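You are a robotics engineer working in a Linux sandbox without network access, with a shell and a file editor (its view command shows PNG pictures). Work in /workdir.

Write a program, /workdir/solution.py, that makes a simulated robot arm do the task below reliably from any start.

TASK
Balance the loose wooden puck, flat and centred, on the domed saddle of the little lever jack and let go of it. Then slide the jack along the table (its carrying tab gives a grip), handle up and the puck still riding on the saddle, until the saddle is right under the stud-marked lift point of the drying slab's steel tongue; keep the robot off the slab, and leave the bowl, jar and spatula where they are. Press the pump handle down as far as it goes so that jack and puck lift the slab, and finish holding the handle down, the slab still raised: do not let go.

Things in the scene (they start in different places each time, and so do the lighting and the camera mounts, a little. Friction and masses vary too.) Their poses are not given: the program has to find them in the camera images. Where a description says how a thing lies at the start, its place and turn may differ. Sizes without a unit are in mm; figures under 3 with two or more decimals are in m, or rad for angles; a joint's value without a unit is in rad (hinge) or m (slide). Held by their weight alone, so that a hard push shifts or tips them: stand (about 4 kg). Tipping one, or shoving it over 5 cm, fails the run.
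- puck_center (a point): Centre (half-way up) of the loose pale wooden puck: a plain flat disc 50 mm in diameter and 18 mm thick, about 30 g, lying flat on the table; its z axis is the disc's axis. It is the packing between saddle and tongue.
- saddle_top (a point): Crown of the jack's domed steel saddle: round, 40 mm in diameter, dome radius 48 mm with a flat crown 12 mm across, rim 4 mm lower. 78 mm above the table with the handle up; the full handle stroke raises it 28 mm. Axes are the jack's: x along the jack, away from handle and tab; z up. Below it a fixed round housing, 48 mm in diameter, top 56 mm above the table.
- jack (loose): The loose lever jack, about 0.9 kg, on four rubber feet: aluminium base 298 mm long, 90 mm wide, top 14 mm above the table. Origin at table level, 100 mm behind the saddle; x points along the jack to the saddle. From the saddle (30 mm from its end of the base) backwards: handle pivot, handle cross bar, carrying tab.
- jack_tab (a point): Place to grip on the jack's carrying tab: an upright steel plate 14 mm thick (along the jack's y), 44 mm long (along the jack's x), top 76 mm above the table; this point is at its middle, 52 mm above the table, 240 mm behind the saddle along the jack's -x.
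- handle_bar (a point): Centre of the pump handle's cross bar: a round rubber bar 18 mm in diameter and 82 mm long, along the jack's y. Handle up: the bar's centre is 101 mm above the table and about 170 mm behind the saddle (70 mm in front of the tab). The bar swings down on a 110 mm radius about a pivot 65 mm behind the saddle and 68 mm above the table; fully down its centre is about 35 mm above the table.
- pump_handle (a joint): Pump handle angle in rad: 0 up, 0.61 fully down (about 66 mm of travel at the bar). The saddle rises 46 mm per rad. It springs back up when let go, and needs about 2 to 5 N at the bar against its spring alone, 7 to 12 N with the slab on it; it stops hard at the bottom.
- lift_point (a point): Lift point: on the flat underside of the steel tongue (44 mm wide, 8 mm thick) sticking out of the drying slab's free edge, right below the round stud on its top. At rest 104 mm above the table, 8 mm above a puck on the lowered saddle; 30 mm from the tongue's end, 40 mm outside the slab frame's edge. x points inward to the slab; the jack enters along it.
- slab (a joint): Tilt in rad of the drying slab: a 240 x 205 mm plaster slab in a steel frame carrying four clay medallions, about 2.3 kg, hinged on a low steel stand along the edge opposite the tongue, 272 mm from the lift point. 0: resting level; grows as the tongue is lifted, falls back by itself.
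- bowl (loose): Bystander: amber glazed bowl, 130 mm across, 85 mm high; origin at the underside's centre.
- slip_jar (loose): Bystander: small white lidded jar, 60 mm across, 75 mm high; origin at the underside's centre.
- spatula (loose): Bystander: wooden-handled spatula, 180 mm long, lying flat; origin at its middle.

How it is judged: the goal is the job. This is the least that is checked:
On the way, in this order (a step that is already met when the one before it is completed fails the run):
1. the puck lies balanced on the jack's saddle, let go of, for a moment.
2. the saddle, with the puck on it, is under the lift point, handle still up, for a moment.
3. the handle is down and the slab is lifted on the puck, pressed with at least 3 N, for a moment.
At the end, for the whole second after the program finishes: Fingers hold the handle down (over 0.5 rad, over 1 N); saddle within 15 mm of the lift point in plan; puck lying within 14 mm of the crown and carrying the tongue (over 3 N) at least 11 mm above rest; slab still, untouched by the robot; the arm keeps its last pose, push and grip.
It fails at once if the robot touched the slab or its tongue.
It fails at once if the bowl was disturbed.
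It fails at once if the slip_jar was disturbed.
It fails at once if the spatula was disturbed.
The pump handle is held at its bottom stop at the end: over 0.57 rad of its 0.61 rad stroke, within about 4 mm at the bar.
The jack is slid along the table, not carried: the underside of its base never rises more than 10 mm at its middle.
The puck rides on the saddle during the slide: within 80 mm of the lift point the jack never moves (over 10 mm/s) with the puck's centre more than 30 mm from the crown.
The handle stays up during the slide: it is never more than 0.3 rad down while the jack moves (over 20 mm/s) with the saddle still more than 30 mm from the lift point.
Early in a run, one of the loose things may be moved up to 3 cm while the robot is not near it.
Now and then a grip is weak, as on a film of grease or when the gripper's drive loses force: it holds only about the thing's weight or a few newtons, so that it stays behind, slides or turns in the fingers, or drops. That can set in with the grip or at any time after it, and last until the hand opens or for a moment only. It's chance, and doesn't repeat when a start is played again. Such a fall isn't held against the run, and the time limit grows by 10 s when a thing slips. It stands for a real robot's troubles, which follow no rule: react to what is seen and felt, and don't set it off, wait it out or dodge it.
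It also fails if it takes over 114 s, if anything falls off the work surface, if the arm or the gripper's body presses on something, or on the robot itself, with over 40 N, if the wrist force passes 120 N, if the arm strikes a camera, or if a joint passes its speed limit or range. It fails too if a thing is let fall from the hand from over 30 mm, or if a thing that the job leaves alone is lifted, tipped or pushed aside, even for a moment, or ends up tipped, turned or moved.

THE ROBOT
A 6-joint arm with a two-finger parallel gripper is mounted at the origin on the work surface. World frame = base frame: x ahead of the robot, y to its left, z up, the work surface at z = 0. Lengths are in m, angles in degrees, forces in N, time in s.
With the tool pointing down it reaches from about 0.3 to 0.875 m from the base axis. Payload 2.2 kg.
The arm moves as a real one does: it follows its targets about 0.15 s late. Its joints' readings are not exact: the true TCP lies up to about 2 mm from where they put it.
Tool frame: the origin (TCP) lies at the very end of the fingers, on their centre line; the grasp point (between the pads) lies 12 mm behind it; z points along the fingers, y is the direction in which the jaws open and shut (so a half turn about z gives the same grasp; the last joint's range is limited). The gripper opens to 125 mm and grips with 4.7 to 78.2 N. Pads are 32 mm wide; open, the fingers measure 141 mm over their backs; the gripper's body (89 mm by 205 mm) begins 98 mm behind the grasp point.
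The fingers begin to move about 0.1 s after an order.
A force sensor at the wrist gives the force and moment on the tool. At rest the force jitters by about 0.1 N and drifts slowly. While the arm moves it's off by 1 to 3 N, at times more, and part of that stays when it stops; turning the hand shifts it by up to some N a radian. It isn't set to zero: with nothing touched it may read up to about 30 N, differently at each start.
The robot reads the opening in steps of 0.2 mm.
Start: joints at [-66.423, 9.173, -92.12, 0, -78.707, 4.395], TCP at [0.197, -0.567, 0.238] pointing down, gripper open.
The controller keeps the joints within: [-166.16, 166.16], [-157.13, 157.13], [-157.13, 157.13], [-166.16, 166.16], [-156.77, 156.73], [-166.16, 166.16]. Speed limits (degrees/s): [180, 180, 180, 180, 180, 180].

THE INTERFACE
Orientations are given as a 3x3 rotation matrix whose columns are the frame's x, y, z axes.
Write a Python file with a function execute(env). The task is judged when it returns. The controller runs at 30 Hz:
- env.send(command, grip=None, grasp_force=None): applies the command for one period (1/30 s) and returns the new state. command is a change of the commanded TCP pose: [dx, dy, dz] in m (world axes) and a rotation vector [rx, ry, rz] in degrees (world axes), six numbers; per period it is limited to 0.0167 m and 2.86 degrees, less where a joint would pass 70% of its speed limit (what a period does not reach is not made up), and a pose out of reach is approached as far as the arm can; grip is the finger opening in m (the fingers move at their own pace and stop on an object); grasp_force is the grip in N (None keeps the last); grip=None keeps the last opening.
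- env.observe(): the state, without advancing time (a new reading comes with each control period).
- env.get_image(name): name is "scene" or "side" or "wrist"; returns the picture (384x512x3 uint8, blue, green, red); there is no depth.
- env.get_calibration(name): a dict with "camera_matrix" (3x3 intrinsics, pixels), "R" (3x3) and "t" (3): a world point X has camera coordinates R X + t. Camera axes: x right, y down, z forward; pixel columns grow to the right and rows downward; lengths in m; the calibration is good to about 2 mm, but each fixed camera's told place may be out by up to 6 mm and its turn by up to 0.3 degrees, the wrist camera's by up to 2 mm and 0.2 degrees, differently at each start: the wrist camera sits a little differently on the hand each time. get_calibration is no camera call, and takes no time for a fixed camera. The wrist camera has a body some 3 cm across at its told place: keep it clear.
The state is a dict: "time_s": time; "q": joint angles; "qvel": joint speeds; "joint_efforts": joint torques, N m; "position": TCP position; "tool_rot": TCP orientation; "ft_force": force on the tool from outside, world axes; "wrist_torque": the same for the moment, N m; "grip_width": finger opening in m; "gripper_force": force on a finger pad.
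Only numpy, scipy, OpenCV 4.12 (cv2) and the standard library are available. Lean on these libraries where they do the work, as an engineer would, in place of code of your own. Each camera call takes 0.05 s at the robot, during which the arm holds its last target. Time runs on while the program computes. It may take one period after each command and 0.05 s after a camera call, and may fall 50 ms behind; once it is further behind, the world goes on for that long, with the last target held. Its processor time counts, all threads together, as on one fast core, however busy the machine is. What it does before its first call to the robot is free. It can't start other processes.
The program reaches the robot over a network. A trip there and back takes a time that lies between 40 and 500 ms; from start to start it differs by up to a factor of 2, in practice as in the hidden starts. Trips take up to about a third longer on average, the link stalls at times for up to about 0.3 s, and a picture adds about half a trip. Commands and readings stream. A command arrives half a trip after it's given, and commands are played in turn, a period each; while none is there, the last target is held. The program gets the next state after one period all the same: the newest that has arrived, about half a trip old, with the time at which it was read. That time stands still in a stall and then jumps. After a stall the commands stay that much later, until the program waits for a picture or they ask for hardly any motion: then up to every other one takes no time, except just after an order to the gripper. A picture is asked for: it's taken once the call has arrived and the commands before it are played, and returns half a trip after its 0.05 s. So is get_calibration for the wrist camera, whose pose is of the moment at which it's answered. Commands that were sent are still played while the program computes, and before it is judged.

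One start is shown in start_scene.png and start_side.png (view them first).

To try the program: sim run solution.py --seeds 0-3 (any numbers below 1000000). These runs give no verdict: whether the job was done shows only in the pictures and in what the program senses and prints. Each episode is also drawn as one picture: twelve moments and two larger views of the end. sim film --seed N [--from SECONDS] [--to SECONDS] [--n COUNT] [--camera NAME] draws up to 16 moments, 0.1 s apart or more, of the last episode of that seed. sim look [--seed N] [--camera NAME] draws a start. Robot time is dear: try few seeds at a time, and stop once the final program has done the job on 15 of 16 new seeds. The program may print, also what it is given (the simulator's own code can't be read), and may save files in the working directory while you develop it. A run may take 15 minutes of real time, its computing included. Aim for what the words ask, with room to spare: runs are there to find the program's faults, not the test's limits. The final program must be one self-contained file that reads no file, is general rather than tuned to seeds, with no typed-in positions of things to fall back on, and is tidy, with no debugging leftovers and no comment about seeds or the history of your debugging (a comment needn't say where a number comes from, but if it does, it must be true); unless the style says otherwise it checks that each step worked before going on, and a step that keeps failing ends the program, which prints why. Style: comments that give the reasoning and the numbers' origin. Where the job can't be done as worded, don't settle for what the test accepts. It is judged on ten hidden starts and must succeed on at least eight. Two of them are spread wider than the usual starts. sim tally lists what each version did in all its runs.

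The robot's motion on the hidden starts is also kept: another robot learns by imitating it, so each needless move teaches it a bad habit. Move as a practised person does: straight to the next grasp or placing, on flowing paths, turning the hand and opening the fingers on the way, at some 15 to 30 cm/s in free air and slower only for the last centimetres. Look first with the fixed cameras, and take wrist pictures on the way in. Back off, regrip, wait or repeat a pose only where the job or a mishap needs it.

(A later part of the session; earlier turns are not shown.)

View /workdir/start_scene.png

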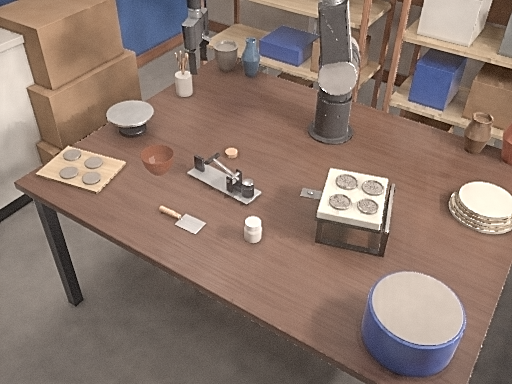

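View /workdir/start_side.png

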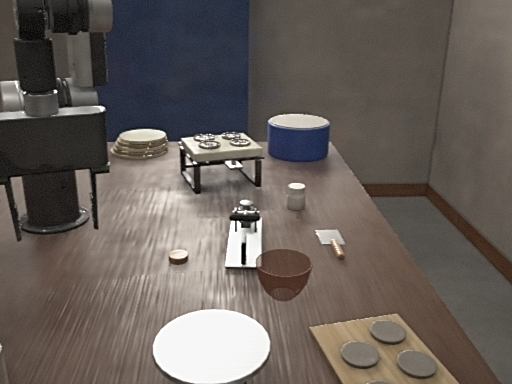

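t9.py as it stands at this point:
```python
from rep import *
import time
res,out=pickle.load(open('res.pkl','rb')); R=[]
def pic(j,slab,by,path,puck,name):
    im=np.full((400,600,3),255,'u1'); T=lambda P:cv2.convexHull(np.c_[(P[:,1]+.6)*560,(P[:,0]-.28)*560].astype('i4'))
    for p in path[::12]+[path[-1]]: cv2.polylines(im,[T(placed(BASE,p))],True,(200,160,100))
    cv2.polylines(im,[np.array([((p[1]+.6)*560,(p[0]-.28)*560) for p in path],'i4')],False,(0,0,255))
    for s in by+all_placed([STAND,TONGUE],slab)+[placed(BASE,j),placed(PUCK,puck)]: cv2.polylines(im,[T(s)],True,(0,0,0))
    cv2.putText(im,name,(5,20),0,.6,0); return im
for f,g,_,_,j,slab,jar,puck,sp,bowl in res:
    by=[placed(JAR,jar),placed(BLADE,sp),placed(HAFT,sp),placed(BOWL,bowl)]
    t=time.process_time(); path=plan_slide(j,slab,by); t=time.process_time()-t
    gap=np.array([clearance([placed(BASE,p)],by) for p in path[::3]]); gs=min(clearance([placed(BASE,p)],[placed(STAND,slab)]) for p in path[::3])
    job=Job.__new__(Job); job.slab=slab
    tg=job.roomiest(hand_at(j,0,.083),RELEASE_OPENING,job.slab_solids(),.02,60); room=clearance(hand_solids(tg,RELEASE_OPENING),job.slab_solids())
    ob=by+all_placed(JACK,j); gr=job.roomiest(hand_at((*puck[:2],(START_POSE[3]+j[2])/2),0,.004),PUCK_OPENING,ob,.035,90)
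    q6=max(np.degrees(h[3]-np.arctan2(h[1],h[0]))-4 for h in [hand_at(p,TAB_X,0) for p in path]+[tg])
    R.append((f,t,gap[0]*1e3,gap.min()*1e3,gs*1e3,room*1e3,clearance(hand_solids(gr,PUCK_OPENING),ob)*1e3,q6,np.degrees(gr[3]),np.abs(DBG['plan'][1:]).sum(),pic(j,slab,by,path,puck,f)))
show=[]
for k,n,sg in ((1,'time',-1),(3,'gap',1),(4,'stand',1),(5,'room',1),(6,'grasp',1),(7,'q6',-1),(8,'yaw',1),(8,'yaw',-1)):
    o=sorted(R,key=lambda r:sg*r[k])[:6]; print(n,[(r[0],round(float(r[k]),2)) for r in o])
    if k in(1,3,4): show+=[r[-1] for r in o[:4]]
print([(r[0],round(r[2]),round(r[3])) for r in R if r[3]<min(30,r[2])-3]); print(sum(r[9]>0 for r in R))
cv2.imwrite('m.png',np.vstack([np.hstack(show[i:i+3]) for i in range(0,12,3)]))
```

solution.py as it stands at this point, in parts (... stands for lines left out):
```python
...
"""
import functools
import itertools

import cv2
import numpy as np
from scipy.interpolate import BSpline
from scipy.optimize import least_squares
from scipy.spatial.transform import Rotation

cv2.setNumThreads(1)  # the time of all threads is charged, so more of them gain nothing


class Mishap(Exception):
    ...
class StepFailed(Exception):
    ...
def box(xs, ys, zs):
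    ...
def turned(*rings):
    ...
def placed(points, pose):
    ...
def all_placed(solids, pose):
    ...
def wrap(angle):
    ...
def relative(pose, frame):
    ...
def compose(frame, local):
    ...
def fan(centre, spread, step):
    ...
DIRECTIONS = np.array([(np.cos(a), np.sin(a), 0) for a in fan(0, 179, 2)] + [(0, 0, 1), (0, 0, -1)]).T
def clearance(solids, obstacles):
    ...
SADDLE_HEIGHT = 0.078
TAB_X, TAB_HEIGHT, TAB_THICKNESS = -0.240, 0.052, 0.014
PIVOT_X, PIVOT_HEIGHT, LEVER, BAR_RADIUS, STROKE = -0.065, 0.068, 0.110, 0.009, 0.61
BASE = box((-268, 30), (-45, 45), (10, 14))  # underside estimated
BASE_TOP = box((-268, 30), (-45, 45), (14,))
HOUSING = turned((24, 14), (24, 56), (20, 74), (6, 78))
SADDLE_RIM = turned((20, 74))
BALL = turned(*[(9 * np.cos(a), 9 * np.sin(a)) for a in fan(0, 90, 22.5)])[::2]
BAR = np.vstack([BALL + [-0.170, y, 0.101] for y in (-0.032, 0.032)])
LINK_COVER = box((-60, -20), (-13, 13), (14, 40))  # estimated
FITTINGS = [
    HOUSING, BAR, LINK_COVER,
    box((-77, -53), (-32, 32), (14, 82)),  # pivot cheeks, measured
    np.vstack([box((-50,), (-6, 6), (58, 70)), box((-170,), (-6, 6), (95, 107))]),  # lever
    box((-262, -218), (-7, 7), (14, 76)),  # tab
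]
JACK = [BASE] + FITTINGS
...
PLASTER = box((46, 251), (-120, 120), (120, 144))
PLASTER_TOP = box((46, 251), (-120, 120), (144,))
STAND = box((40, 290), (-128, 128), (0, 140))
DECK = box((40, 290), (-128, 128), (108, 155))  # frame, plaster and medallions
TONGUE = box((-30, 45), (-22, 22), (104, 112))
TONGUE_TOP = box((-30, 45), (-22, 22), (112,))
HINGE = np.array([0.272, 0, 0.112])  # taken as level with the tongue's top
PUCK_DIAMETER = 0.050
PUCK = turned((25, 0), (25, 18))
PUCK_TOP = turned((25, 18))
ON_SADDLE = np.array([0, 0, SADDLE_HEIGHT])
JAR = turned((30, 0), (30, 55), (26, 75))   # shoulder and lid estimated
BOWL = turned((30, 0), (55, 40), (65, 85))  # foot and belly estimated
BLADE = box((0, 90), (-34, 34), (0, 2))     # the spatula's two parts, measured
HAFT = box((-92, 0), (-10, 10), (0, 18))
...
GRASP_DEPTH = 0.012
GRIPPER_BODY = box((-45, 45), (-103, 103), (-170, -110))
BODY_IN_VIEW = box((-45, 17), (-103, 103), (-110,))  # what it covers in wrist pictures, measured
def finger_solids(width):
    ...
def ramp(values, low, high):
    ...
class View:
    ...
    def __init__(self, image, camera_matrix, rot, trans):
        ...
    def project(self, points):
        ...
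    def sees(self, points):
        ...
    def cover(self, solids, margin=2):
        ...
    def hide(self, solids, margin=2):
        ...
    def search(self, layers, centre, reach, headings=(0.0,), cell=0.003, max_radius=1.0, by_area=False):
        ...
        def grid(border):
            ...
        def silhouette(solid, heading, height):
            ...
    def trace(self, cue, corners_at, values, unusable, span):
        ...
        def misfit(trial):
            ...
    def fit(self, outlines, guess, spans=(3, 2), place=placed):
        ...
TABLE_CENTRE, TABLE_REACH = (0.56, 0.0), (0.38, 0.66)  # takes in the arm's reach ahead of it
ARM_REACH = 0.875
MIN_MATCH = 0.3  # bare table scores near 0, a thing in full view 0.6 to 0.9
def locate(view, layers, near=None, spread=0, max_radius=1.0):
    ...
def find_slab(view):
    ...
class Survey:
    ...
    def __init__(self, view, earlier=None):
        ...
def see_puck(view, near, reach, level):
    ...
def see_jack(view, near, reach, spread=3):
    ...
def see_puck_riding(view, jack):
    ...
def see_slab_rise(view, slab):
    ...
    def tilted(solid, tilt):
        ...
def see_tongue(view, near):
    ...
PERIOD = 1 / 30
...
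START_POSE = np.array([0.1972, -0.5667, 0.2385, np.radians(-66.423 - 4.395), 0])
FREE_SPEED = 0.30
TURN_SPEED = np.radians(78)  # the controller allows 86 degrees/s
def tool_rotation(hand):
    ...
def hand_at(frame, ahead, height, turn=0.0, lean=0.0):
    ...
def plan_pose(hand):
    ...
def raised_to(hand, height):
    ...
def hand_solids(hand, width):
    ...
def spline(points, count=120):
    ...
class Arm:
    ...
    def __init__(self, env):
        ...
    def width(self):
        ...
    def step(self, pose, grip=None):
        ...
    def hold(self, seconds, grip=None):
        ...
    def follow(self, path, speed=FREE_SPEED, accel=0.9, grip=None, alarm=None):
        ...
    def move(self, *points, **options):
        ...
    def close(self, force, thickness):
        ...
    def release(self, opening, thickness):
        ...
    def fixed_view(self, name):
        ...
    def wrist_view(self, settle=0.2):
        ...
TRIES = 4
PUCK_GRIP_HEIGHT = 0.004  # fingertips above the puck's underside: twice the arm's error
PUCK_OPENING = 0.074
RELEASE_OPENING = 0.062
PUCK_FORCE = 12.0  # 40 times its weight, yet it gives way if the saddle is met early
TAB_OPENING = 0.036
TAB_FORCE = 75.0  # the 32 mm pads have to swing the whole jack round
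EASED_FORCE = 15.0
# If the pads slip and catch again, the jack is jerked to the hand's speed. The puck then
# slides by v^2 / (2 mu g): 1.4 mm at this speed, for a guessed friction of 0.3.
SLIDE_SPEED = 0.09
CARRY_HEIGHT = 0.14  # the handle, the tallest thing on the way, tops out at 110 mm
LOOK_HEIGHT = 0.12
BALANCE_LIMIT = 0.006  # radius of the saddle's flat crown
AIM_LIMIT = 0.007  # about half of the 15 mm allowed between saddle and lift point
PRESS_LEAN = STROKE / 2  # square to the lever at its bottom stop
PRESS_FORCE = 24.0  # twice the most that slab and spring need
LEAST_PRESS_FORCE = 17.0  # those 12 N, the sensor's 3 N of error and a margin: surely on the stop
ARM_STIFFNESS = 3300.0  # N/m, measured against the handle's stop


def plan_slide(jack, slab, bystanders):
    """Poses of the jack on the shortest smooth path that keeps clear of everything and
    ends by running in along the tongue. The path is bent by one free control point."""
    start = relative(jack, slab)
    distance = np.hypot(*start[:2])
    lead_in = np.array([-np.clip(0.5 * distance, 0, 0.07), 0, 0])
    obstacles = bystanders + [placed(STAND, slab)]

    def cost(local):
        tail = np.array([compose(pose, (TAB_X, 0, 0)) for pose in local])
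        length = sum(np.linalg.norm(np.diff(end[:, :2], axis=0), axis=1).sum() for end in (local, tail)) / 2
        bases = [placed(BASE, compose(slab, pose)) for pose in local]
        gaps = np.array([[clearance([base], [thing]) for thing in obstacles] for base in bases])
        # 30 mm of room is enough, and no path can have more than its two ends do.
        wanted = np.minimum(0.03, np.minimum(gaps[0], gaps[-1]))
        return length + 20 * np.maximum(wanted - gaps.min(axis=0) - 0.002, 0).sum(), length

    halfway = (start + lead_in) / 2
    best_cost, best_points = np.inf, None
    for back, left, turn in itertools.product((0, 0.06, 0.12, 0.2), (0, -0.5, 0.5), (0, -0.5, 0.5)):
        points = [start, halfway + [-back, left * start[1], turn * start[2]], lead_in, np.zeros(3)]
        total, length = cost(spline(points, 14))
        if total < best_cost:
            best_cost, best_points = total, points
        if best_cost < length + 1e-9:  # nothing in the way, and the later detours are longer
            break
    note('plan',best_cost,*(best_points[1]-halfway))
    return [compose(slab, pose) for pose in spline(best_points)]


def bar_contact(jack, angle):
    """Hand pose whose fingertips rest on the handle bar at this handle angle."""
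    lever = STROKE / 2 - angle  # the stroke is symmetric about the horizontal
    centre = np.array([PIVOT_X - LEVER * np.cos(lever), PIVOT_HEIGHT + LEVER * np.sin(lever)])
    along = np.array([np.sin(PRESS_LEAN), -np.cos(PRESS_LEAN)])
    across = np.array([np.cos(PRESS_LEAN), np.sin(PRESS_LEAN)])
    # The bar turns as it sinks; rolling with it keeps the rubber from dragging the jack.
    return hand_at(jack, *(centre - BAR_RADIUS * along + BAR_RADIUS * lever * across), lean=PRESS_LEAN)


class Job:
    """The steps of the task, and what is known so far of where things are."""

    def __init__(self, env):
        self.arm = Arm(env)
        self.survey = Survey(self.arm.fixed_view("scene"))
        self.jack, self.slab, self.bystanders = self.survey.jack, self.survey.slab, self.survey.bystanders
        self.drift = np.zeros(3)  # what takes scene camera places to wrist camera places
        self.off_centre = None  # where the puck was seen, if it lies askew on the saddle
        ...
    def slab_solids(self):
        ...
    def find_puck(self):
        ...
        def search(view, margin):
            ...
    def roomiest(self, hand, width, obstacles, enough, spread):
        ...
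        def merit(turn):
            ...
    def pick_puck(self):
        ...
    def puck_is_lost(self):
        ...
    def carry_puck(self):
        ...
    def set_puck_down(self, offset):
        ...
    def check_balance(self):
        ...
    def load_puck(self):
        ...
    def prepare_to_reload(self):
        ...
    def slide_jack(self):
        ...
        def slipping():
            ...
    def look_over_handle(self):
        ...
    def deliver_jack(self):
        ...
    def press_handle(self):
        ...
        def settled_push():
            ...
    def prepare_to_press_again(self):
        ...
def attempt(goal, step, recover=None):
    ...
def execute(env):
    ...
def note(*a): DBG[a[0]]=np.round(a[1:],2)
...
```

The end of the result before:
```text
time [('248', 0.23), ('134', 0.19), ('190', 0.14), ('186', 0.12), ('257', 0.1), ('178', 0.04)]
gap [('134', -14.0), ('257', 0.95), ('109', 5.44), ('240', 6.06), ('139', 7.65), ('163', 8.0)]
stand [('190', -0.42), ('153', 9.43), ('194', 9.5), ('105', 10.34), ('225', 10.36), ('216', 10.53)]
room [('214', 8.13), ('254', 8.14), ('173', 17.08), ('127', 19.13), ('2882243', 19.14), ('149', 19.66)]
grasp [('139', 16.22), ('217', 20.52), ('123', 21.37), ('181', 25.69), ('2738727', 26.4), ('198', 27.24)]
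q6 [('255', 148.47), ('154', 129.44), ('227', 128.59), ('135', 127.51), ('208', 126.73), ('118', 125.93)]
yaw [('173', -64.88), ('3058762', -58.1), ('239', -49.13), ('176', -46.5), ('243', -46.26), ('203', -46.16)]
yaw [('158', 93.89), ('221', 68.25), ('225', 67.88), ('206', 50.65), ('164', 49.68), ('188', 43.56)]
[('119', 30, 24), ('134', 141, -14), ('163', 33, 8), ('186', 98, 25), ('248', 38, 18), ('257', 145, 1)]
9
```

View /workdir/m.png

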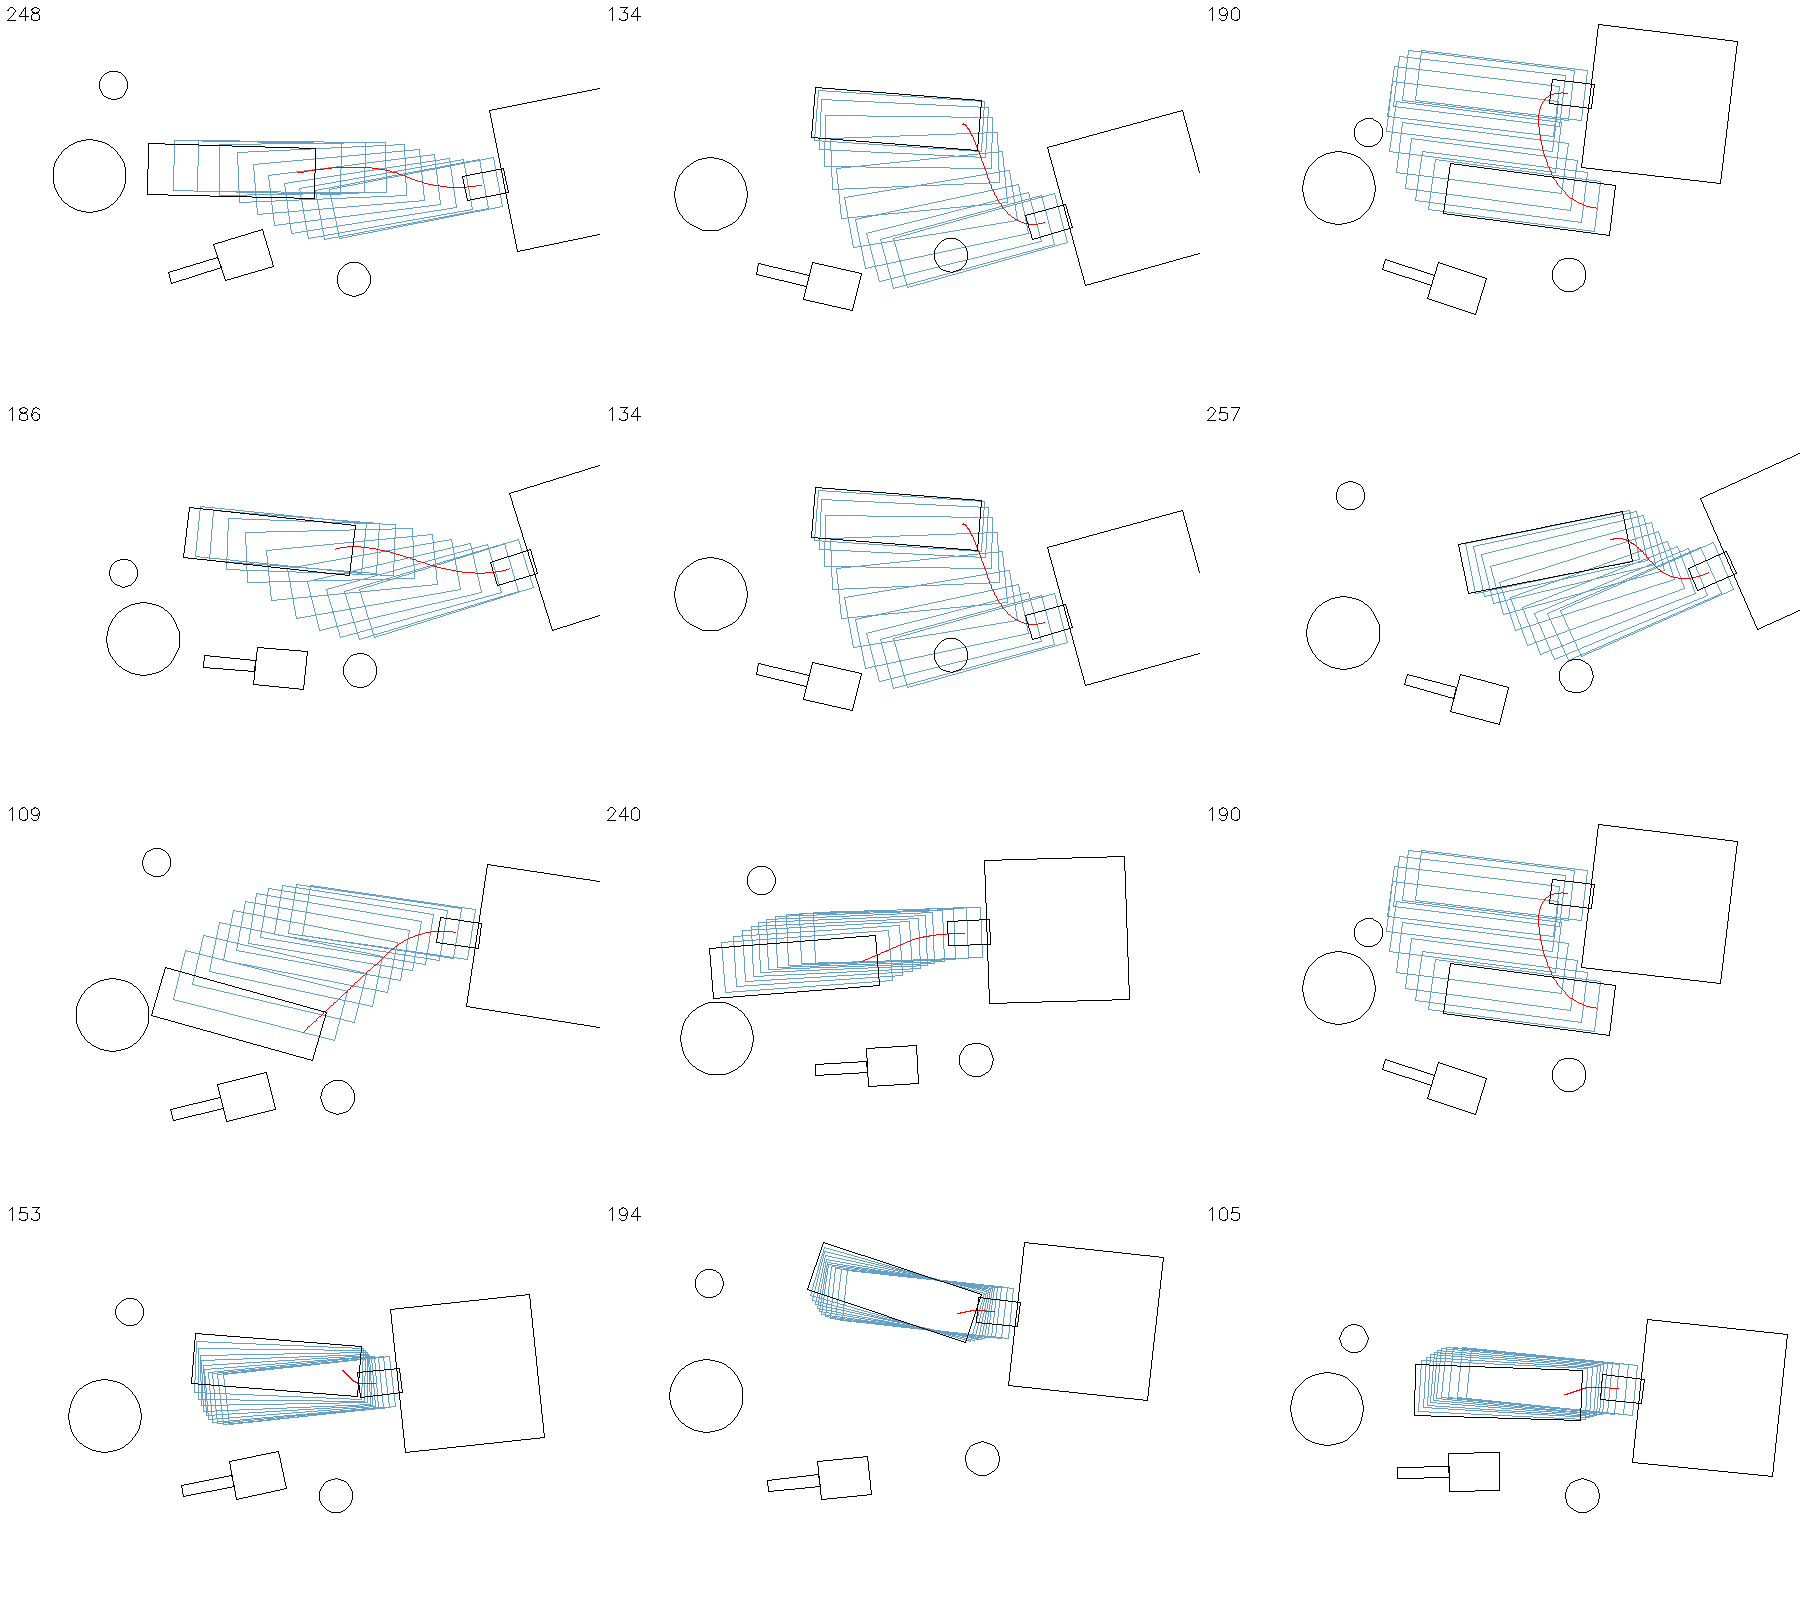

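```bash
cd /workdir; python3 - <<'E'
s=open('solution.py').read()
a=s.index("def plan_slide"); b=s.index("def bar_contact")
s=s[:a]+'''def plan_slide(jack, slab, bystanders):
    """Poses of the jack on a short, smooth path to the lift point that keeps clear of things.

    The path has one free control point. It ends by running straight in along the tongue,
    or as near to that as a bystander standing there allows.
    """
    start = relative(jack, slab)
    lead_in = min(0.5 * np.hypot(*start[:2]), 0.07)
    to_slab = relative((0, 0, 0), slab)
    obstacles = all_placed(bystanders, to_slab) + STAND_SIDES
    backs = np.array([(solid @ DIRECTIONS).min(axis=0) for solid in obstacles])

    def route(shape, count):
        """`shape` is the control point's shift ahead, left and round, and the final skew."""
        end = np.array([0, 0, shape[3]])
        entry = compose(end, (-lead_in, 0, 0))
        return spline([start, (start + entry) / 2 + shape[:3], entry, end], count)

    def survey(shape):
        """Mean length of the base corners' paths, and their gaps to each obstacle."""
        corners = np.array([placed(BASE_TOP, pose) for pose in route(shape, 20)])
        gaps = (backs[:, None] - (corners @ DIRECTIONS).max(axis=1)).max(axis=2)
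        return np.linalg.norm(np.diff(corners, axis=0), axis=2).mean(axis=1).sum(), gaps

    def cost(shape):
        length, gaps = survey(shape)
        # Going round by 1 cm is worth it to win back 2 mm; no path is clearer than its start.
        crowding = np.maximum(np.minimum(SLIDE_ROOM, gaps[:, 0]) - gaps.min(axis=1), 0).sum()
        return length + 5 * crowding + 0.3 * abs(shape[3])

    shape = np.zeros(4)
    if cost(shape) > survey(shape)[0] + 0.005:
        seeds = [np.array([-back, 0, 0, skew]) for back in (0, 0.1) for skew in fan(0, 45, 15)]
        shape = min(seeds, key=cost)
        simplex = shape + np.vstack([np.zeros(4), np.diag([0.04, 0.04, 0.1, 0.1])])
        shape = minimize(cost, shape, method="Nelder-Mead", options={"initial_simplex": simplex, "maxfev": 150}).x
    gaps = survey(shape)[1]
    note('plan',gaps.min()*1e3,*shape)
    if np.any(gaps.min(axis=1) < np.minimum(0.005, gaps[:, 0] - 0.002)):
        raise StepFailed("there is no clear way for the jack to the lift point")
    return [compose(slab, pose) for pose in route(shape, 120)]


'''+s[b:]
s=s.replace("import least_squares","import least_squares, minimize")
s=s.replace('''DECK = ''','''STAND_SIDES = [box((45, 290), (side * 97, side * 125), (0, 110)) for side in (-1, 1)]  # open between
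DECK = ''',1)
s=s.replace("SLIDE_SPEED = 0.09\n","SLIDE_SPEED = 0.09\nSLIDE_ROOM = 0.025  # several times the error in the bystanders' places\n")
s=s.replace("def survey(shape):","def sweep(shape):").replace("survey(shape)","sweep(shape)").replace("seeds = [np","tries = [np").replace("min(seeds,","min(tries,")
open('solution.py','w').write(s)
s=open('t9.py').read()
s=s.replace("[placed(STAND,slab)]) for","all_placed(STAND_SIDES,slab)) for").replace("all_placed([STAND,TONGUE],slab)","all_placed(STAND_SIDES+[TONGUE],slab)").replace("path=plan_slide(j,slab,by);","path=plan_slide(j,slab,by); sk=np.degrees(relative(path[-1],slab)[2]); sk and abs(sk)>1 and print(f,round(sk),end='; ');")
s=s.replace("if k in(1,3,4): show+=[r[-1] for r in o[:4]]","pass\nshow=[r[-1] for r in sorted(R,key=lambda r:-r[9])[:12]]")
open('t9.py','w').write(s)
E
OMP_NUM_THREADS=1 python3 t9.py
```

View /workdir/m.png

```text
134 -31; 163 -6; 257 -5; time [('186', 0.22), ('163', 0.21), ('190', 0.2), ('248', 0.2), ('232', 0.19), ('257', 0.19)]
gap [('109', 5.44), ('240', 6.06), ('139', 7.65), ('247', 8.23), ('146', 8.54), ('2968628', 11.33)]
stand [('190', -3.16), ('196', 15.96), ('131', 17.13), ('258', 21.43), ('108', 22.69), ('157', 24.86)]
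room [('214', 8.13), ('254', 8.14), ('173', 17.08), ('127', 19.13), ('2882243', 19.14), ('149', 19.66)]
grasp [('139', 16.22), ('217', 20.52), ('123', 21.37), ('181', 25.69), ('2738727', 26.4), ('198', 27.24)]
q6 [('255', 148.47), ('154', 129.44), ('227', 128.59), ('135', 127.51), ('208', 126.73), ('118', 125.93)]
yaw [('173', -64.88), ('3058762', -58.1), ('239', -49.13), ('176', -46.5), ('243', -46.26), ('203', -46.16)]
yaw [('158', 93.89), ('221', 68.25), ('225', 67.88), ('206', 50.65), ('164', 49.68), ('188', 43.56)]
[('119', 30, 25), ('134', 141, 25), ('163', 33, 24), ('178', 83, 26), ('186', 98, 25), ('190', 49, 25), ('232', 43, 25), ('248', 38, 24), ('257', 145, 25)]
8
```

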